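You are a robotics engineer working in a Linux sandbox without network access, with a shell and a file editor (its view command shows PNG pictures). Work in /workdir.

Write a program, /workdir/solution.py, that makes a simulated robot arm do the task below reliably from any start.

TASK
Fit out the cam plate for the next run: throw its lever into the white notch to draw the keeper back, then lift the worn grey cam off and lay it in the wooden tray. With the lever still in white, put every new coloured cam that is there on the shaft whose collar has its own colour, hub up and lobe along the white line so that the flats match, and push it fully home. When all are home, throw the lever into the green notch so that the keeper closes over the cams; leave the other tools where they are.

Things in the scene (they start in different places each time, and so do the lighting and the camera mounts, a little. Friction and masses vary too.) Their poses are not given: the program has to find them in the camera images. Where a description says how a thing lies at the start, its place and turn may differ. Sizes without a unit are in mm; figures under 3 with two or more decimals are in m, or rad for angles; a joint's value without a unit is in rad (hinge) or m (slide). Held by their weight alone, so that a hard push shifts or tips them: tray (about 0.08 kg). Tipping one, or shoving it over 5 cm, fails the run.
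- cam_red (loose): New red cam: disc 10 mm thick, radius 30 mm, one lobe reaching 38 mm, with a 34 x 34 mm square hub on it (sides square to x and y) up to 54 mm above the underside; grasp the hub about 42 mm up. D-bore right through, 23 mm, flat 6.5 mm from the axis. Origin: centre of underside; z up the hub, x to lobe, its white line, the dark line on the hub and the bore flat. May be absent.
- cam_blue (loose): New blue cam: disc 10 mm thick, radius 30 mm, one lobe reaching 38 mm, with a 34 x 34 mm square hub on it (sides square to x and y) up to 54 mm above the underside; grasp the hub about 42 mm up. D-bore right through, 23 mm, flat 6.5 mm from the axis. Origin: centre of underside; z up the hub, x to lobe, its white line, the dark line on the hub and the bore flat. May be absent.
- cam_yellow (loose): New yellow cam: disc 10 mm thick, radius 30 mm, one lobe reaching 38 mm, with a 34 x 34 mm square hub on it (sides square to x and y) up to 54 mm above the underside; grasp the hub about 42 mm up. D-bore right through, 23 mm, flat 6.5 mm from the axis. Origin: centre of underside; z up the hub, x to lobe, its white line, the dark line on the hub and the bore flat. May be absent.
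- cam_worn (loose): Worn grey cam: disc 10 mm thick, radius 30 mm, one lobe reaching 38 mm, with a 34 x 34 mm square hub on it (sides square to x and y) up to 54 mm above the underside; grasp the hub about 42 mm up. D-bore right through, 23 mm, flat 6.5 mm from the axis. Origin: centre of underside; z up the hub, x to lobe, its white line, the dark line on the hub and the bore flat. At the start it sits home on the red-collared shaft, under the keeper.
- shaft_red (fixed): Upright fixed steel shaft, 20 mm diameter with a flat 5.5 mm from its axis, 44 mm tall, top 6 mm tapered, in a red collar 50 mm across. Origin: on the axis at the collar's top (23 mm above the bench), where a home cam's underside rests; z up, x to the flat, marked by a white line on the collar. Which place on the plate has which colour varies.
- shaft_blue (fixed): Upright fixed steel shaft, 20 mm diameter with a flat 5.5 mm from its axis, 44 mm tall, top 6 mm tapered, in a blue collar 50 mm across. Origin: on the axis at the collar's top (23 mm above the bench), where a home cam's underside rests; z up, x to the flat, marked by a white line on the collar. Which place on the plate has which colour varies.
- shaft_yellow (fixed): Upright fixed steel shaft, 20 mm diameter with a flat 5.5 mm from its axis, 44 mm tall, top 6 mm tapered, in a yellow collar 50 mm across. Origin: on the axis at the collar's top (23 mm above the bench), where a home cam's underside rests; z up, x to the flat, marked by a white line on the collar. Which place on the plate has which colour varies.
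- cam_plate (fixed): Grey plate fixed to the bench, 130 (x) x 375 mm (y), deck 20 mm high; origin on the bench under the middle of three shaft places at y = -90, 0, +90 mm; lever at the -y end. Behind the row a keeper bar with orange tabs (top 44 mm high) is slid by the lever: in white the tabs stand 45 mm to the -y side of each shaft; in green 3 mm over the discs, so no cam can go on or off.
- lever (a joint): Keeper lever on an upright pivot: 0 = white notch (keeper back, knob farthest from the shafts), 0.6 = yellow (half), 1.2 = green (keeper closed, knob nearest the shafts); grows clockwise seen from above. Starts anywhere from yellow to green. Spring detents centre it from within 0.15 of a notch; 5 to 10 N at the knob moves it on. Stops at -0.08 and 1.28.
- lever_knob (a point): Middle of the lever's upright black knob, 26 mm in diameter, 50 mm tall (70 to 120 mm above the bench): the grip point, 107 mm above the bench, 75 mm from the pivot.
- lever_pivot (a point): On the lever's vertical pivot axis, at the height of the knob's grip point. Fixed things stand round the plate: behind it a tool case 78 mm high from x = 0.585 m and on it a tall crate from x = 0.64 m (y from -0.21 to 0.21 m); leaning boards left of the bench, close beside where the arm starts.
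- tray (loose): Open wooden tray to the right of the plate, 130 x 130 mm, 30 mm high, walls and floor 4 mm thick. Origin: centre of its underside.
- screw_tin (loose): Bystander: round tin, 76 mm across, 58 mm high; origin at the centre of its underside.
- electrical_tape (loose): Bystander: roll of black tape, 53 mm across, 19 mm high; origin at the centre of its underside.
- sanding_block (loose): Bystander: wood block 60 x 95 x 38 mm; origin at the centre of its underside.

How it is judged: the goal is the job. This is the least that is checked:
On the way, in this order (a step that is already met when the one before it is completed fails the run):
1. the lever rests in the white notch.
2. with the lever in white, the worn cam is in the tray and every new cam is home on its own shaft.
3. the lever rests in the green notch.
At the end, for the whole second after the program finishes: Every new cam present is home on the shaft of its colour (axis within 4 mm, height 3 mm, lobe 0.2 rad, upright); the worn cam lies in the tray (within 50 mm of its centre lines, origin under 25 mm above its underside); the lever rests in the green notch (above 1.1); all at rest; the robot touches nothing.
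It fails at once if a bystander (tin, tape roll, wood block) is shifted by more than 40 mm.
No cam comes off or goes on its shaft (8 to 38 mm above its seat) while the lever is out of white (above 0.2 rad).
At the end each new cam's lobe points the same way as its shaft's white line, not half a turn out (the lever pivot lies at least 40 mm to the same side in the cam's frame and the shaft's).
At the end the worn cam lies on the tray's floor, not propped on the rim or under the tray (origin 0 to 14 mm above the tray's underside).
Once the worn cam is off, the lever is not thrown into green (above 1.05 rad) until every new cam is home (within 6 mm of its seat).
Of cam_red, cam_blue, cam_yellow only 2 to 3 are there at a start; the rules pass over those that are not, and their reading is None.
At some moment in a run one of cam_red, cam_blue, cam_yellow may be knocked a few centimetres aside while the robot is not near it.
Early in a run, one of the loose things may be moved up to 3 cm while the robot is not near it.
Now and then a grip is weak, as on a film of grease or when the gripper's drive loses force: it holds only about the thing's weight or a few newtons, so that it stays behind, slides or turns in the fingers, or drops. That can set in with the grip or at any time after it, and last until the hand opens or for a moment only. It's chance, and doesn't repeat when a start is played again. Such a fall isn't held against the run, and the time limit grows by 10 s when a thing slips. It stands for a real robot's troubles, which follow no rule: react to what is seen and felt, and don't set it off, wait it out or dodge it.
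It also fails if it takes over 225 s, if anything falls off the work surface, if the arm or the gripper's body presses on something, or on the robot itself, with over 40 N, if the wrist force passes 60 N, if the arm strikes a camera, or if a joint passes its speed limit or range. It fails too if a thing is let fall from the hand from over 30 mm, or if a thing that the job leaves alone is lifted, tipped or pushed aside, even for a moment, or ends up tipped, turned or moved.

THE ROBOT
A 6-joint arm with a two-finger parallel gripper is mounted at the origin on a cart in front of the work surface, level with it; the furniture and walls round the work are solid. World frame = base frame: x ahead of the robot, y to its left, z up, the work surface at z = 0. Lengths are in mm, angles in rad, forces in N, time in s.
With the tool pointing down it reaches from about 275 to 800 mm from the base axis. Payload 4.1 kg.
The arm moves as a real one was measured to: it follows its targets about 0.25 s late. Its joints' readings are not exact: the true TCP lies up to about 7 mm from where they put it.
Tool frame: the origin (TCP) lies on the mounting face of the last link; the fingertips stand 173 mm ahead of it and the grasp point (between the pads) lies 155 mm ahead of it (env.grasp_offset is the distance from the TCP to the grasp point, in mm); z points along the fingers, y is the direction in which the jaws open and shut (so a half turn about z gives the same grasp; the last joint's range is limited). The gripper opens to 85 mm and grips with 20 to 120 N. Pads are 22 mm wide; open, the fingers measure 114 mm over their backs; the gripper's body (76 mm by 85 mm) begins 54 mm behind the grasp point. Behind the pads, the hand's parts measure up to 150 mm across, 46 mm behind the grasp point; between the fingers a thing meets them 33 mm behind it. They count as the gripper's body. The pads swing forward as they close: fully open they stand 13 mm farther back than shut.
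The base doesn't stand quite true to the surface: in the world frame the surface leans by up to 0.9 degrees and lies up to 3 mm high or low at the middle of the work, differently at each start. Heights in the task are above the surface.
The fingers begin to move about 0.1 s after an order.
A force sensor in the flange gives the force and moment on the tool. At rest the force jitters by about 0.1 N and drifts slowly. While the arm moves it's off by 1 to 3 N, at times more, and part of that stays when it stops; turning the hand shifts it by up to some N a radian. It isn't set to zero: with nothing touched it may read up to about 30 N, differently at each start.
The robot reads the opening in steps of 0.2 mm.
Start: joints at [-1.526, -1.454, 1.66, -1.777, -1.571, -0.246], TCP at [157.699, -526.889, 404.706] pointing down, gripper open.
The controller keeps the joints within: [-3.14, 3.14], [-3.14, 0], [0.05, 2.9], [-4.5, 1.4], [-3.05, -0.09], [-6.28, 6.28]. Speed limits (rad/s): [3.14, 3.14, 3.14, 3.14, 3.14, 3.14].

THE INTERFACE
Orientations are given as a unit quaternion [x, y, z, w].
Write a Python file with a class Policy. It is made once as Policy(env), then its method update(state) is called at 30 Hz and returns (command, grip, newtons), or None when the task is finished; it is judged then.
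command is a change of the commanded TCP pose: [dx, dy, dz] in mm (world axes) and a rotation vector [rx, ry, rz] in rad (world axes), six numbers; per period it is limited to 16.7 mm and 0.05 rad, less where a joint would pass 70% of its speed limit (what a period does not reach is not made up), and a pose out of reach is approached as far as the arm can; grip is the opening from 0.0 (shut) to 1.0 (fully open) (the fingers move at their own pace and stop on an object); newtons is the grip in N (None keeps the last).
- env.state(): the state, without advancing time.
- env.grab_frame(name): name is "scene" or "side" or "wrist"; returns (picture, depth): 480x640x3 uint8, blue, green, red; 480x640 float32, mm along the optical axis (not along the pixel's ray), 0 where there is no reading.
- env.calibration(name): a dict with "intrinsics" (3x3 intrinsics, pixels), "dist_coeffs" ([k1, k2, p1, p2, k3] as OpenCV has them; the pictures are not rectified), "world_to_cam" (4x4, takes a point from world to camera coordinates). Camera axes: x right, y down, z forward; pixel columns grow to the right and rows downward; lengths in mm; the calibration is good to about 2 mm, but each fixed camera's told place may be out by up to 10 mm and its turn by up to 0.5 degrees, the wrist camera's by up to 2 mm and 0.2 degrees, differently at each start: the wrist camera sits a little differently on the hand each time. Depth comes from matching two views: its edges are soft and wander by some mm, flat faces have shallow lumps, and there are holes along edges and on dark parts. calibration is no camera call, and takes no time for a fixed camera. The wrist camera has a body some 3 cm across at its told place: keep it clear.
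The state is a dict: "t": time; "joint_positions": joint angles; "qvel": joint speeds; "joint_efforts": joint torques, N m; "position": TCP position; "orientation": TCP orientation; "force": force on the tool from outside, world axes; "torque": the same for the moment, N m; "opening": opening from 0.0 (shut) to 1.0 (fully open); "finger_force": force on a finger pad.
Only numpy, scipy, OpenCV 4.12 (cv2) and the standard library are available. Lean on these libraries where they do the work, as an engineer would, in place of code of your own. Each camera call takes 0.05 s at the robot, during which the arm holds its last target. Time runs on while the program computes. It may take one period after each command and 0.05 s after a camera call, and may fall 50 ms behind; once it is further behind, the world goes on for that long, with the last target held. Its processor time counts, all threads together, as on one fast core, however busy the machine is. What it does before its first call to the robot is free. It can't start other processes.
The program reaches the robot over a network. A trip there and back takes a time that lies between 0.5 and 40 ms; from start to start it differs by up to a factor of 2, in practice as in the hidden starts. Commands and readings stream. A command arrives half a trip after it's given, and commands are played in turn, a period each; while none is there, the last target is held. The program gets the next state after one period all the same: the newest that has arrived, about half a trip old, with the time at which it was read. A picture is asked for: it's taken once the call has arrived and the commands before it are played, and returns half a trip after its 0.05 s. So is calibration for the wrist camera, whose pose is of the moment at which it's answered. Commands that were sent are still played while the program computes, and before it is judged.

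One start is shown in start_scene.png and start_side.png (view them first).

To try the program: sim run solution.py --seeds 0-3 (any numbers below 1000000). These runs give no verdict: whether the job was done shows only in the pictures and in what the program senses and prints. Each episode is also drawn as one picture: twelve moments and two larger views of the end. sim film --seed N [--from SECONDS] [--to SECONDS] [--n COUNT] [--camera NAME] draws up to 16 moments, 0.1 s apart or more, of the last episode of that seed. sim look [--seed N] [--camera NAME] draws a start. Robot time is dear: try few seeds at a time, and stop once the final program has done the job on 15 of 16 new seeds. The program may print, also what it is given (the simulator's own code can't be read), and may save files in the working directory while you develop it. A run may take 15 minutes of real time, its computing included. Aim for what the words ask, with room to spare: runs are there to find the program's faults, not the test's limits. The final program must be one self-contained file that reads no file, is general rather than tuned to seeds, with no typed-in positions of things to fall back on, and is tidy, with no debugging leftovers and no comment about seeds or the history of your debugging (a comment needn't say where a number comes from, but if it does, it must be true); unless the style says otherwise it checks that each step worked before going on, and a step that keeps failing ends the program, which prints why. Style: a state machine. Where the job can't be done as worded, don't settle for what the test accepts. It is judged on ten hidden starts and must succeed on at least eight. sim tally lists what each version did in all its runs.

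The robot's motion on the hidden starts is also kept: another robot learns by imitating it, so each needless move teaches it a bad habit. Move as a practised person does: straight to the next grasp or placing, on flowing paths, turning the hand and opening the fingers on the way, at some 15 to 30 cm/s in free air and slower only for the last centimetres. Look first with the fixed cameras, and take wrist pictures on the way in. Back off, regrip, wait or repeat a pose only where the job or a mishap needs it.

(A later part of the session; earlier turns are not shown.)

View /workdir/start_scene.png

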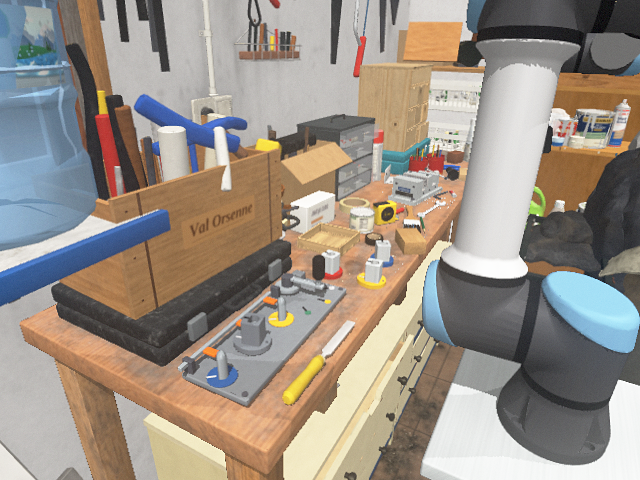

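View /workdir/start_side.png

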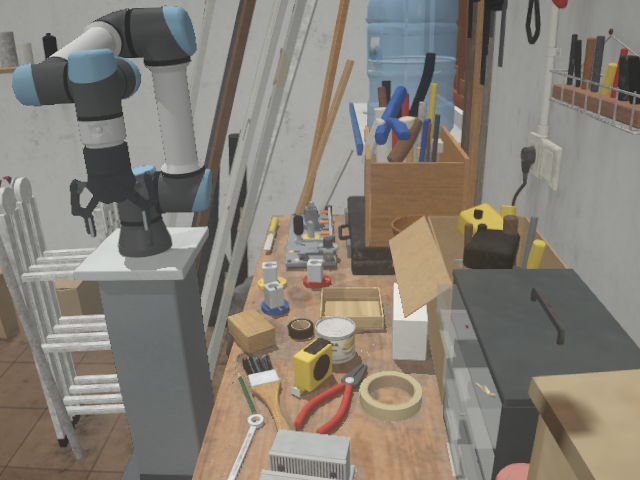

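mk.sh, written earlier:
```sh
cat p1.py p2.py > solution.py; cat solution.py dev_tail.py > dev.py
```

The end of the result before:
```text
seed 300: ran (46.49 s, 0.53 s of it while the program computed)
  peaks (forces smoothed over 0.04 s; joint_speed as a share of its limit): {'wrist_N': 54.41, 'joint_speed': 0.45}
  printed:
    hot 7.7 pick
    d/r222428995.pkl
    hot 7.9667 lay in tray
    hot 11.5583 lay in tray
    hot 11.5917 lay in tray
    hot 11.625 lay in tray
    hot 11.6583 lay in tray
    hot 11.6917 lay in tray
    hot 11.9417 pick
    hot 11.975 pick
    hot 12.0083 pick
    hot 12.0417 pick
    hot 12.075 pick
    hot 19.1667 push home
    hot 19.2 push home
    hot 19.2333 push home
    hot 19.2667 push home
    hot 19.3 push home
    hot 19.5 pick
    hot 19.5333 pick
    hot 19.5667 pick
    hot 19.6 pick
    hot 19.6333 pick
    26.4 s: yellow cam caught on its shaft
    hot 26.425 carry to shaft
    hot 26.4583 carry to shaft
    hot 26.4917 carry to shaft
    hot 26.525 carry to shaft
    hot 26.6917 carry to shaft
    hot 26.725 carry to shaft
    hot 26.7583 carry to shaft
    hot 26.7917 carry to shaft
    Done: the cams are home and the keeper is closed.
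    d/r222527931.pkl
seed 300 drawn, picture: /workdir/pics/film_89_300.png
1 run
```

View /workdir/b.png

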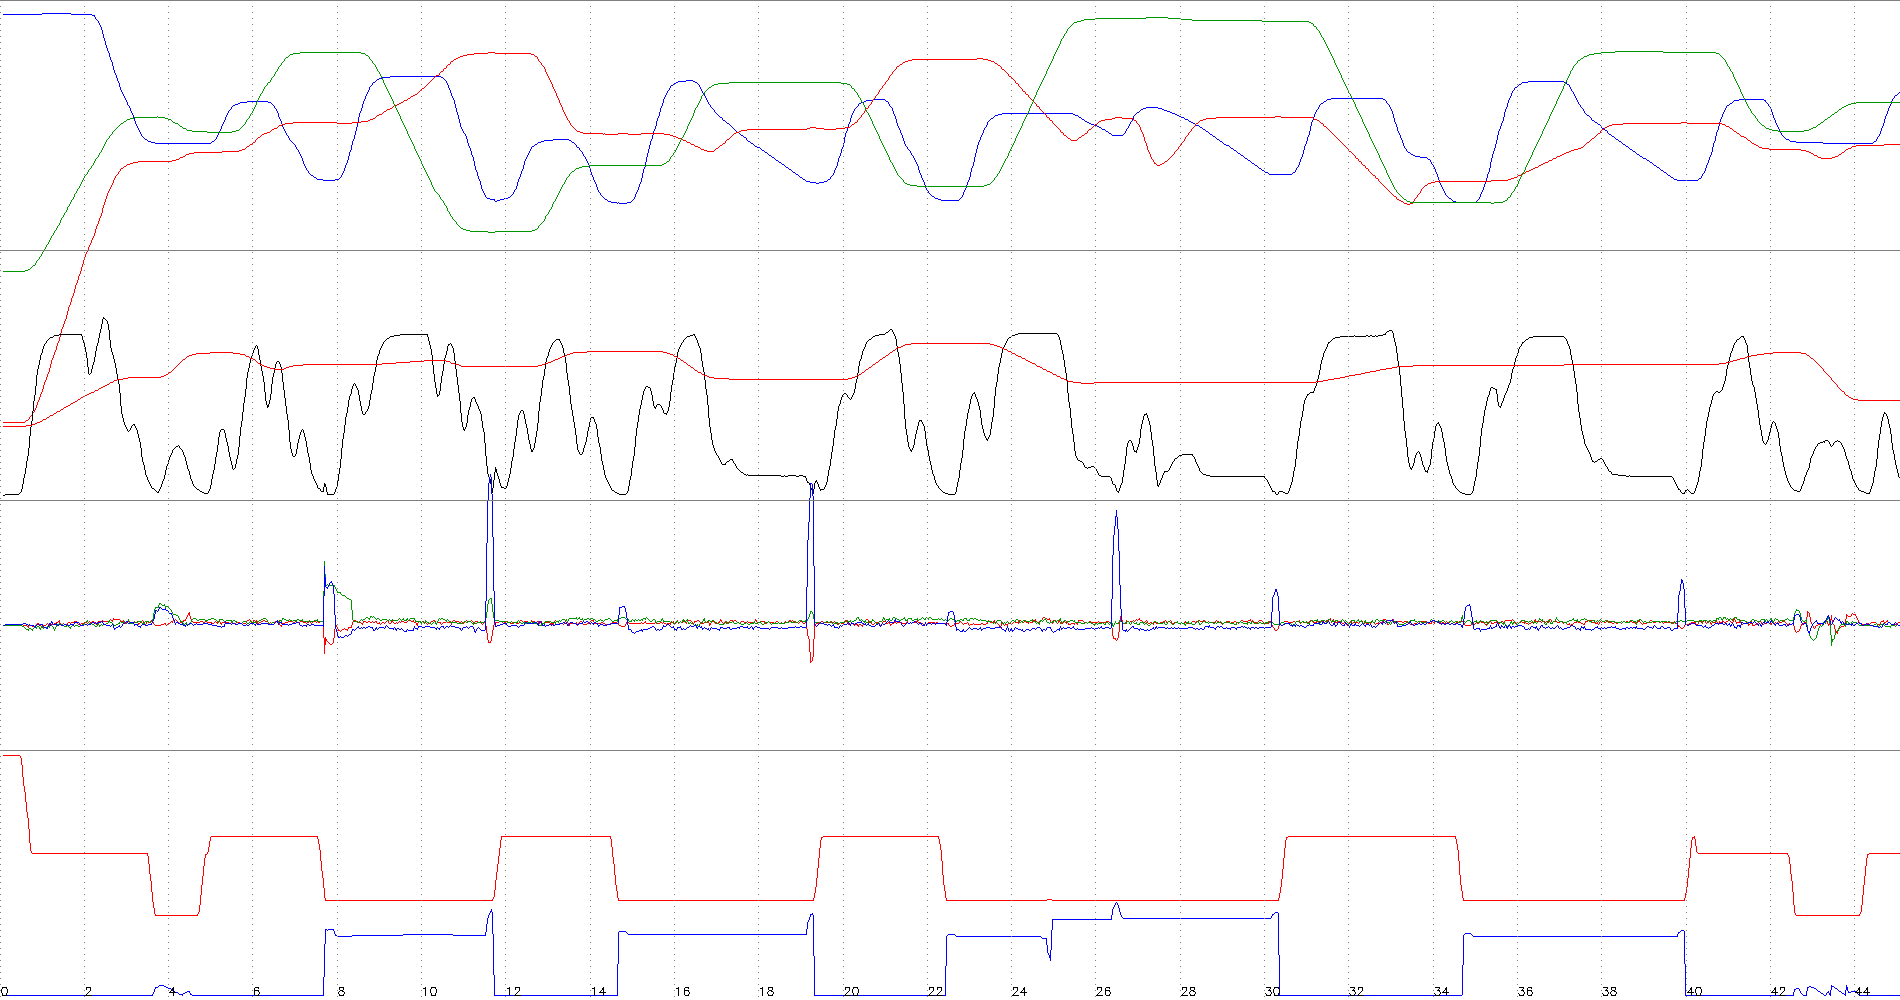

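```bash
cd /workdir && sh mk.sh && wc -l p1.py p2.py && cat p1.py
```

```bash
cd /workdir && head -c 29000 p2.py
```

```bash
cd /workdir && tail -c +29001 p2.py
```

```text
  507 p1.py
  905 p2.py
 1412 total
"""Fit out the cam plate: keeper back, worn cam to the tray, new cams on, keeper closed.

The fixed cameras give the layout; wrist pictures taken on the way in refine each target.
Lengths are in mm, angles in rad, forces in N. Poses are 4x4 matrices in the world frame.
"""
from collections import Counter, deque
from itertools import product

import cv2
import numpy as np
from scipy.optimize import least_squares
from scipy.signal import lfilter
from scipy.spatial import cKDTree
from scipy.spatial.distance import cdist
from scipy.spatial.transform import Rotation

cv2.setNumThreads(1)

RATE = 30
EXPOSURE = 0.05
COLOURS = ("red", "blue", "yellow")
WORN = "worn"

# Cam, in its own frame.
DISC_R, DISC_H, LOBE_R = 30.0, 10.0, 38.0
HUB_HALF, HUB_TOP, GRIP_H = 17.0, 54.0, 42.0
BORE_R, BORE_FLAT = 11.5, 6.5
# Plate, lever and tray; heights are above the bench.
DECK_H, SEAT_H, COLLAR_R, SHAFT_LEN, PITCH = 20.0, 23.0, 25.0, 44.0, 90.0
PLATE_END = -255.0      # y of the lever end, in the plate's frame
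PIVOT_ON_PLATE, PIVOT_TOP, PIVOT_R = np.array([45.0, -190.0]), 57.0, 13.0
LEVER_R, KNOB_R, KNOB_TOP, KNOB_GRIP_H = 75.0, 13.0, 120.0, 107.0
WHITE, YELLOW, GREEN = 0.0, 0.6, 1.2
TRAY_HALF, TRAY_H, TRAY_FLOOR = 65.0, 30.0, 4.0
CASE_FRONT, CASE_END = 570.0, -230.0    # the tool case and its catches lie beyond this x and y
# The part of the bench that is searched: (x, y) from and to.
AREA = np.array([[300.0, -560.0], [720.0, 330.0]])


# ---------------------------------------------------------------- geometry

def wrap(angle):
    return (angle + np.pi) % (2 * np.pi) - np.pi


def heading(angle):
    return np.array([np.cos(angle), np.sin(angle)])


def bearing(vector):
    return np.arctan2(vector[1], vector[0])


def gap(a, b):
    """Horizontal distance."""
    return np.linalg.norm(np.asarray(a)[..., :2] - np.asarray(b)[..., :2], axis=-1)


def pose(position=(0, 0, 0), rotvec=(0, 0, 0)):
    T = np.eye(4)
    T[:3, :3] = cv2.Rodrigues(np.array(rotvec, float))[0]
    T[:3, 3] = position
    return T


def level_pose(position, yaw, normal):
    """Pose with its z axis along `normal`, turned by `yaw` about it."""
    axis = np.array([-normal[1], normal[0], 0.0])
    lean = axis * np.arccos(np.clip(normal[2], -1, 1)) / max(np.linalg.norm(axis), 1e-9)
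    return pose(position, lean) @ pose(rotvec=(0, 0, yaw))


def yaw_of(T):
    return np.arctan2(T[1, 0] - T[0, 1], T[0, 0] + T[1, 1])


def to_world(T, points):
    return points @ T[:3, :3].T + T[:3, 3]


def to_local(T, points):
    return (points - T[:3, 3]) @ T[:3, :3]


def thin(points, count):
    return points[::len(points) // count + 1]


def ring(radii, angles, z):
    """Points on concentric circles, indexed [angle, radius]."""
    xy = heading(np.asarray(angles)).T[:, None] * np.asarray(radii)[None, :, None]
    return np.dstack([xy, np.full(xy.shape[:2], z)])


def cam_distance(points):
    """Signed distance to the surface of a cam, for points in its frame."""
    def extrude(flat, top):
        tall = np.abs(z - top / 2) - top / 2
        return np.minimum(np.maximum(flat, tall), 0) + np.hypot(np.maximum(flat, 0), np.maximum(tall, 0))

    x, y, z = points.T
    r = np.hypot(x, y)
    lobe = (LOBE_R - DISC_R) * np.clip(x / np.maximum(r, 1e-6), 0, 1) ** 3
    disc = extrude(r - DISC_R - lobe, DISC_H)
    hub = extrude(np.maximum(np.abs(x), np.abs(y)) - HUB_HALF, HUB_TOP)
    bore = np.maximum(r - BORE_R, x - BORE_FLAT)
    return np.maximum(np.minimum(disc, hub), -bore)


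def hub_outline():
    """Points and outward normals along the edges of the hub's top face."""
    points, normals = [], []
    for side in np.arange(4) * np.pi / 2:
        for along in np.linspace(-12, 12, 10):
            points.append(HUB_HALF * heading(side) + along * heading(side + np.pi / 2))
            normals.append(heading(side))
    for angle in np.linspace(1.2, 2 * np.pi - 1.2, 16):
        points.append(BORE_R * heading(angle))
        normals.append(-heading(angle))
    return np.c_[points, np.full(len(points), HUB_TOP)], np.array(normals)


def cam_surface():
    """Points spread over the outside of a cam, and their outward normals."""
    grid = np.mgrid[-33:42:3.0, -33:34:3.0, -2:58:3.0].reshape(3, -1).T
    grid = grid[(np.abs(cam_distance(grid)) < 1.5) & (gap(grid, (0, 0)) > BORE_R + 2)]
    normals = np.stack([cam_distance(grid + e) - cam_distance(grid - e) for e in 0.1 * np.eye(3)], 1)
    normals /= np.linalg.norm(normals, axis=1, keepdims=True) + 1e-9
    return grid - normals * cam_distance(grid)[:, None], normals


HUB_OUTLINE = hub_outline()
CAM_POINTS, CAM_NORMALS = cam_surface()


# ---------------------------------------------------------------- perception

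class Camera:
    def __init__(self, calibration):
        self.K = np.asarray(calibration["intrinsics"], float)
        self.distortion = np.asarray(calibration["dist_coeffs"], float)
        self.pose = np.linalg.inv(calibration["world_to_cam"])
        flat, _ = cv2.initInverseRectificationMap(self.K, self.distortion, np.eye(3), np.eye(3),
                                                  (640, 480), cv2.CV_32FC2)
        self.rays = np.dstack([flat, np.ones((480, 640), np.float32)])


class View:
    """One picture with its points in the world and their heights above the bench."""

    def __init__(self, camera, frame, camera_pose, bench=None):
        self.camera, self.pose = camera, camera_pose
        self.image, self.depth = frame
        self.points = cv2.transform(camera.rays * self.depth[..., None], camera_pose[:3])
        self.valid = (self.depth > 0) & (cv2.inRange(self.points, (*AREA[0], -60), (*AREA[1], 600)) > 0)
        self.bench = self._fit_bench(np.zeros(3) if bench is None else bench)
        self.normal = np.r_[-self.bench[:2], 1.0] / np.hypot(1, np.hypot(*self.bench[:2]))
        self.height = cv2.transform(self.points, np.r_[-self.bench[:2], 1, -self.bench[2]][None])
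        self.height[~self.valid] = -99
        hsv = cv2.cvtColor(self.image, cv2.COLOR_BGR2HSV)
        self.saturation, self.value = hsv[..., 1].copy(), hsv[..., 2].copy()
        self.paint = {
            "red": cv2.inRange(hsv, (0, 150, 40), (6, 255, 255)) | cv2.inRange(hsv, (172, 150, 40), (180, 255, 255)),
            "blue": cv2.inRange(hsv, (98, 120, 35), (120, 255, 255)),
            "yellow": cv2.inRange(hsv, (21, 155, 60), (35, 255, 255))}

    def _fit_bench(self, plane):
        """Plane z = a x + b y + c through the bench and, DECK_H higher, the plate's deck."""
        p = thin(self.points[::2, ::2][self.valid[::2, ::2]], 5000).astype(float)
        A = np.c_[p[:, :2], np.ones(len(p))]

        def levelled(plane):
            rise = p[:, 2] - A @ plane
            return np.where(rise > DECK_H / 2, rise - DECK_H, rise)

        shifts = np.arange(-14.0, 15.0, 2.0)
        votes = [np.sum(np.abs(levelled(plane + (0, 0, s))) < 2.5) for s in shifts]
        if max(votes) < 150:
            return plane
        plane = plane + (0, 0, shifts[np.argmax(votes)])
        for band in (5, 3, 2, 1.5, 1.2):
            rise = levelled(plane)
            near = np.abs(rise) < band
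            plane = plane + np.linalg.lstsq(A[near], rise[near], rcond=None)[0]
        return plane

    def at(self, xy, height):
        return np.array([xy[0], xy[1], self.bench @ (xy[0], xy[1], 1) + height])

    def height_of(self, point):
        return point[2] - self.at(point, 0)[2]

    def level(self, xy, height, yaw):
        return level_pose(self.at(xy, height), yaw, self.normal)

    def between(self, low, high):
        return (self.height > low) & (self.height < high)

    def solid(self, low, high):
        """Mask of what lies between two heights, without the stray points along the edges of things."""
        step = cv2.morphologyEx(cv2.medianBlur(self.depth, 3), cv2.MORPH_GRADIENT, np.ones((3, 3), np.uint8))
        return self.between(low, high) & (step < 5)

    def blobs(self, mask, least):
        """World points of each connected patch of at least `least` pixels."""
        closed = cv2.morphologyEx(mask.astype(np.uint8), cv2.MORPH_CLOSE, np.ones((3, 3), np.uint8))
        count, labels, stats, _ = cv2.connectedComponentsWithStats(closed)
        for i in np.flatnonzero(stats[1:count, 4] >= least) + 1:
            x, y, w, h = stats[i, :4]
            box = np.s_[y:y + h, x:x + w]
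            yield self.points[box][(labels[box] == i) & mask[box]]

    def sample(self, layer, points, smooth=True):
        """Values of an image layer where a 2-D array of world points appears."""
        local = to_local(self.pose, points.reshape(-1, 3))
        pixels = cv2.projectPoints(local, np.zeros(3), np.zeros(3), self.camera.K, self.camera.distortion)[0]
        pixels = pixels.reshape(*points.shape[:2], 2).astype(np.float32)
        return cv2.remap(layer, pixels, None, cv2.INTER_LINEAR if smooth else cv2.INTER_NEAREST).astype(float)

    def shows(self, points, tolerance=4.0):
        """Which of a 2-D array of world points lie on a surface that the camera sees."""
        return np.abs(self.sample(self.depth, points, False) - to_local(self.pose, points)[..., 2]) < tolerance

    def align(self, layer, T, outline, reaches):
        """Slide and turn pose T in its own plane until an outline lies on the picture's edges.

        Returns the pose and the share of the outline that found an edge."""
        points, normals = outline
        lever = points[:, 0] * normals[:, 1] - points[:, 1] * normals[:, 0]
        A = np.c_[normals, lever / 20]
        across = np.c_[normals, np.zeros(len(points))][:, None]
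        for reach in reaches:
            steps = np.linspace(-reach, reach, 17)
            profile = self.sample(layer, to_world(T, points[:, None] + across * steps[:, None]))
            slope = np.abs(profile[:, 2:] - profile[:, :-2]).reshape(len(points), 15, -1).max(2)
            peak = (slope * np.exp(-(steps[1:-1] / reach) ** 2)).argmax(1)
            share = slope ** 2 * (np.abs(np.arange(15) - peak[:, None]) <= 2) + 1e-9
            offset = share @ steps[1:-1] / share.sum(1)
            found = self.shows(to_world(T, points[:, None] - 2.5 * across), 5)[:, 0] & (slope.max(1) > 6)
            move = np.zeros(3)
            for scale in (reach, 1.0, 0.5, 0.4):
                weighted = A.T * found / (1 + ((offset - A @ move) / scale) ** 2)
                move = np.linalg.solve(weighted @ A + 0.05 * np.eye(3), weighted @ offset)
            T = T @ pose((move[0], move[1], 0), (0, 0, move[2] / 20))
        return T, np.mean(found & (np.abs(offset - A @ move) < 0.7))


def sketch_knob(view):
    """Rough place of the lever's knob, the one tall black thing near the plate."""
    mask = view.between(88, KNOB_TOP + 10) & (view.value < 70) & (view.points[..., 0] < 570)
    patches = [p for p in view.blobs(mask, 15) if np.median(gap(p, np.median(p, 0))) < 20]
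    if not patches:
        return None
    face = np.median(max(patches, key=len), 0)[:2]
    return face + 0.7 * KNOB_R * heading(bearing(face - view.pose[:2, 3]))


def sketch_plate(view, knob):
    """Rough pose of the plate and the place (-1, 0, 1) of each colour, from the two bare collars."""
    def collars(colour):
        patches = view.blobs((view.paint[colour] > 0) & view.between(12, 40), 40)
        circles = [cv2.minEnclosingCircle(p[:, :2].copy()) for p in patches]
        return [np.array(centre) for centre, radius in circles if 15 < radius < 40]

    options = []
    for blue in collars("blue"):
        for yellow in collars("yellow"):
            row = (blue - yellow) * np.sign(gap(blue, knob) - gap(yellow, knob))
            yaw = wrap(bearing(row) - np.pi / 2)
            for b, y in ((-1, 0), (-1, 1), (0, -1), (0, 1), (1, -1), (1, 0)):
                along = PITCH * heading(yaw + np.pi / 2)
                from_blue, from_yellow = blue - b * along, yellow - y * along
                plate = view.level((from_blue + from_yellow) / 2, 0, yaw)
                arm = to_local(plate, view.at(knob, 0))[:2] - PIVOT_ON_PLATE
                angle = np.clip(YELLOW - bearing(-arm), WHITE, GREEN)
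                misfit = gap(from_blue, from_yellow) + gap(arm, -LEVER_R * heading(YELLOW - angle))
                options.append((misfit, plate, {"blue": b, "yellow": y, "red": -b - y}))
    best = min(options, key=lambda option: option[0], default=None)
    return best[1:] if best and best[0] < 45 else None


def sketch_cam(view, colour, plate):
    """Rough place of an upright loose cam: a pale hub on a disc of the colour, past the plate's end."""
    painted = (view.paint[colour] > 0) & view.between(-5, 45)
    hubs = view.points[view.between(30, 85) & (view.saturation < 60) & (view.value > 70)]
    best, most = None, 25
    for patch in view.blobs(painted, 15):
        centre = np.median(patch, 0)
        if np.percentile(gap(patch, centre), 80) > 50 or to_local(plate, centre)[1] > PLATE_END:
            continue
        hub = hubs[gap(hubs, centre) < 40]
        if min(len(hub), 3 * len(patch)) > most:
            most, best = min(len(hub), 3 * len(patch)), (np.median(hub, 0)[:2] + centre[:2]) / 2
    return best


def find_tray(view, low, high, yaws):
    """Pose of the tray within a rectangle, by matching its square rim to the height map."""
    cell = 3.0
    shape = np.ceil((high - low) / cell).astype(int)

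    def raster(least, most):
        index = ((thin(view.points[view.between(least, most)], 30000)[:, :2] - low) / cell).astype(int)
        grid = np.zeros(shape, np.float32)
        grid[tuple(index[((index >= 0) & (index < shape)).all(1)].T)] = 1
        return grid

    rim = raster(12, TRAY_H + 4) * (1 - raster(TRAY_H + 6, 70))
    evidence = rim - 0.3 * raster(-4, 9)
    x, y = np.mgrid[-31:32, -31:32] * cell
    best = (0, None, None)
    for yaw in yaws:
        c, s = heading(yaw)
        edge = np.maximum(np.abs(c * x + s * y), np.abs(c * y - s * x)) - (TRAY_HALF - 2)
        template = np.exp(-(edge / 4) ** 2) - 0.25 * (edge < -10)
        score = cv2.filter2D(evidence, -1, template.astype(np.float32), borderType=cv2.BORDER_CONSTANT)
        if score.max() > best[0]:
            best = (score.max(), np.unravel_index(score.argmax(), score.shape), yaw)
    if best[0] < 70:
        return None
    return view.level(low + (np.array(best[1]) + 0.5) * cell, 0, best[2])


def find_lever(view, near, yaw):
    """Top of the lever's pivot and the lever's angle, from its round cap and its arm, or None."""
    points = view.points[view.between(PIVOT_TOP - 5, PIVOT_TOP + 4)]
    points = points[gap(points, near) < 80]
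    grid = np.zeros((161, 161), np.uint8)
    grid[tuple((points[:, :2] - near[:2] + 80.5).astype(int).T)] = 1
    inset = cv2.distanceTransform(cv2.morphologyEx(grid, cv2.MORPH_CLOSE, np.ones((3, 3))), cv2.DIST_L2, 5)
    inset = inset[50:111, 50:111]
    if abs(inset.max() - PIVOT_R) > 3.5:
        return None
    centre = near[:2] + np.argwhere(inset > inset.max() - 1).mean(0) - 30
    angles = np.linspace(0, 2 * np.pi, 48, endpoint=False)
    rim, normals = ring([PIVOT_R], angles, 0)[:, 0], heading(angles).T
    # On the camera's side the cap's edge is lost against its own wall.
    sharp = normals @ (view.pose[:2, 3] - centre) < PIVOT_R + 3
    T, _ = view.align(view.image, view.level(centre, PIVOT_TOP, 0), (rim[sharp], normals[sharp]), (2.5, 1.5))
    pivot = T[:3, 3]
    arm = points[np.abs(gap(points, pivot) - 40) < 15]
    turns = wrap(bearing((pivot - arm).T) - yaw)
    turns = turns[np.abs(turns) < 1.0]
    if len(turns) < 150:
        return None
    return pivot, YELLOW - turns[np.abs(turns - np.median(turns)) < 0.3].mean()


def find_collar(view, colour, near):
    """Seat of a bare shaft, and the yaw of its white line (None where that is hidden)."""
    mask = (view.paint[colour] > 0) & view.between(SEAT_H - 3, SEAT_H + 3)
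    points = view.points[mask]
    points = points[gap(points, near) < COLLAR_R + 20]
    if len(points) < 400:
        return None
    hull = cv2.convexHull(points[:, :2].copy())[:, 0].astype(float)
    centre = least_squares(lambda c: gap(hull, c) - COLLAR_R, near[:2], loss="cauchy").x
    angles = np.linspace(0, 2 * np.pi, 72, endpoint=False)
    rim, normals = ring([COLLAR_R], angles, 0)[:, 0], heading(angles).T
    # On the camera's side the collar's outline is its foot, not its top edge.
    rim[np.sum(normals * (view.pose[:2, 3] - centre - rim[:, :2]), 1) > 0, 2] = DECK_H - SEAT_H
    T, support = view.align(view.saturation, view.level(centre, SEAT_H, 0), (rim, normals), (3.0, 1.5))
    if support < 0.33:
        return None
    angles = np.linspace(0, 2 * np.pi, 180, endpoint=False)
    face = to_world(view.level(T[:2, 3], SEAT_H, 0), ring(np.arange(15.0, 23.0), angles, 0))
    paleness = np.clip((140 - view.sample(view.saturation, face)) / 80, 0, 1)
    line = (paleness * view.shows(face, 2.5)).mean(1)
    window = np.arange(-6, 7)
    peak = np.argmax(sum(np.roll(line, k) for k in range(-3, 4)))
    weights = line[(peak + window) % 180]
    clear = view.shows(face, 2.5)[(peak + window) % 180].mean() > 0.9
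    yaw = wrap((peak + window @ weights / weights.sum()) * np.pi / 90) if clear and weights.sum() > 4 else None
    return T[:3, 3], yaw


def fit_cam(points, T, scale=1.0, rounds=12):
    """Pose near T that lays the cam's surface on the points."""
    grip = pose((0, 0, GRIP_H))

    def moved(x):
        return T @ grip @ pose(x[:3], x[3:] / 30) @ np.linalg.inv(grip)

    def misfit(x):
        return np.r_[cam_distance(to_local(moved(x), points)), 0.05 * x]

    fit = least_squares(misfit, np.zeros(6), loss="cauchy", f_scale=scale, max_nfev=rounds, ftol=1e-3)
    return moved(fit.x)


def lobe_signs(view, T):
    """Evidence that a cam's lobe is on the +x side of pose T: its two lines and the bore's flat."""
    def strip(xs, ys, z):
        return to_world(T, np.array([[(x, y, z) for x in xs] for y in ys], float))

    def contrast(xs, z, sign):
        points = strip(xs, (-4.5, 0, 4.5), z)
        left, line, right = sign * np.log(view.sample(view.value, points) + 5)
        return np.mean(np.clip(2 * (line - np.maximum(left, right)), 0, 1) * view.shows(points).all(0))

    flat = view.shows(strip((8.5, 9.5), (-3, 0, 3), HUB_TOP), 2.5).mean()
    return contrast((11, 12, 13, 14), HUB_TOP, -1) + contrast((24, 26, 28), DISC_H, 1) + 0.6 * flat


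def measure_cam(view, T, slack=4.0):
    """Exact pose and colour of a hub-up cam that lies within `slack` of pose T, or None."""
    points = view.points[::3, ::3][view.height[::3, ::3] > 3]
    points = points[gap(points, T[:3, 3]) < 65]
    for margin in (slack, 2.5):
        local = to_local(T, points)
        own = points[(np.abs(cam_distance(local)) < margin) & (local[:, 2] > 3) & (gap(local, (0, 0)) > 8)]
        if len(own) < 80:
            return None
        T = fit_cam(thin(own, 500), T, margin / 4, 8)
    T, support = view.align(view.image, T, HUB_OUTLINE, (2.5, 1.5))
    turned = [T @ pose(rotvec=(0, 0, quarter * np.pi / 2)) for quarter in range(4)]
    signs = np.array([lobe_signs(view, option) for option in turned])
    if support < 0.4 or signs.max() < max(0.9, np.sort(signs)[-2] + 0.5):
        return None
    T = turned[signs.argmax()]
    disc = to_world(T, ring([22.0, 25.0, 28.0], np.linspace(0, 2 * np.pi, 40), DISC_H))
    seen = view.shows(disc, 3)
    if seen.sum() < 8:
        return None
    shares = {c: np.mean(view.sample(view.paint[c], disc, False)[seen] > 0) for c in COLOURS}
    colour = max(shares, key=shares.get)
    return T, colour if shares[colour] > 0.3 else WORN


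def find_cams(view, near=None, within=0.0):
    """Poses by colour of the cams that stand hub up on the bench, tray, deck or seats.

    If places are given in `near`, only cams within reach of one of them are measured."""
    cams = {}
    for low, high in ((HUB_TOP - 3, HUB_TOP + TRAY_FLOOR + 3), (HUB_TOP + DECK_H - 3, HUB_TOP + SEAT_H + 5)):
        for patch in view.blobs(view.between(low, high), 300):
            centre, size, degrees = cv2.minAreaRect(patch[:, :2].copy())
            if min(size) < 26 or max(size) > 44 or (near is not None and gap(centre, near).min() > within):
                continue
            base = view.height_of(np.median(patch, 0)) - HUB_TOP
            found = measure_cam(view, view.level(centre, base, np.radians(degrees)))
            if found:
                cams[found[1]] = found[0]
    return cams


def agreement(view, layers, poses, step, tolerance):
    """For each of a stack of cam poses, how much of its near side the picture bears out, less what it contradicts.

    `layers` holds two masks: the pixels that may be disc and those that may be hub."""
    points, normals = CAM_POINTS[::step], CAM_NORMALS[::step]
    relative = np.linalg.inv(view.pose) @ poses
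    turn = relative[:, :3, :3].transpose(0, 2, 1)
    local = points @ turn + relative[:, None, :3, 3]
    facing = np.sum((normals @ turn) * local, 2) < -0.25 * local[..., 2]
    flat = local[..., :2] / local[..., 2:]
    flat *= 1 + view.camera.distortion[0] * np.sum(flat ** 2, 2, keepdims=True)
    u, v = np.moveaxis((flat * np.diag(view.camera.K)[:2] + view.camera.K[:2, 2] + 0.5).astype(int), 2, 0)
    framed = (u >= 0) & (u < 640) & (v >= 0) & (v < 480)
    u, v = u * framed, v * framed
    beyond = np.where(framed & (view.depth[v, u] > 0), view.depth[v, u] - local[..., 2], -99)
    hub = points[:, 2] > DISC_H + 0.5
    match = facing & layers[hub.astype(int), v, u] & (np.abs(beyond) < tolerance)
    disc_share, hub_share = (match[:, part].sum(1) / (facing[:, part].sum(1) + 1) for part in (~hub, hub))
    return np.sqrt(disc_share * hub_share) - 1.5 * np.mean(beyond > 2 * tolerance, 1)


def find_any_way_up(view, layers):
    """Pose of a tilted or lying cam, or None: its flat faces are tried on flat spots of the picture."""
    mask = layers.any(0)
    v, u = np.nonzero(cv2.erode(mask.astype(np.uint8), np.ones((9, 9), np.uint8)))
    if len(v) < 100:
        return None
    faces = [pose((HUB_HALF, y, z), (0, np.pi / 2, 0)) for y in (-7, 7) for z in (21, 33, 45)]
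    faces += [pose((23, y, DISC_H)) for y in (-9, 9)] + [pose((12, 12, HUB_TOP)), pose((21, 0, 0), (np.pi, 0, 0))]
    onto = np.array([pose(rotvec=(0, 0, spin)) @ np.linalg.inv(face)
                     for face in faces for spin in np.arange(20) * np.pi / 10])
    guesses = []
    for row, column in np.random.default_rng(0).choice(np.c_[v, u], 150):
        box = np.s_[max(row - 6, 0):row + 7, max(column - 6, 0):column + 7]
        patch = view.points[box][mask[box]].astype(float)
        centre = patch.mean(0)
        normal = np.linalg.eigh(np.cov(patch.T))[1][:, 0]
        poses = level_pose(centre, 0, normal * np.sign(normal @ (view.pose[:3, 3] - centre))) @ onto
        scores = agreement(view, layers, poses, 11, 5.0)
        guesses += [(scores[i], poses[i]) for i in np.argsort(-scores)[:2]]
    guesses.sort(key=lambda guess: -guess[0])
    points = view.points[mask & view.solid(-5, 200)]

    def settled(T, margins):
        near = thin(points[gap(points, T[:3, 3]) < 70], 2000)
        for margin in margins:
            own = near[np.abs(cam_distance(to_local(T, near))) < margin]
            if len(own) > 30:
                T = fit_cam(thin(own, 250), T, margin / 4, 8)
        return T

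    def best(fits):
        # A cam fitted into some bigger thing leaves that thing's points all round it.
        distances = [np.abs(cam_distance(to_local(T, thin(points, 4000)))) for T in fits]
        strays = [np.sum((d > 4) & (d < 20)) / (np.sum(d < 20) + 1) for d in distances]
        scores = agreement(view, layers, np.array(fits), 1, 2.5) - 0.7 * np.array(strays)
        return fits[scores.argmax()], scores.max()

    T, _ = best([settled(T, (10, 5)) for _, T in guesses[:20]])
    T, score = best([settled(T @ pose(rotvec=(0, 0, quarter * np.pi / 2)), (5, 3)) for quarter in range(4)])
    return T if score > 0.38 else None
```

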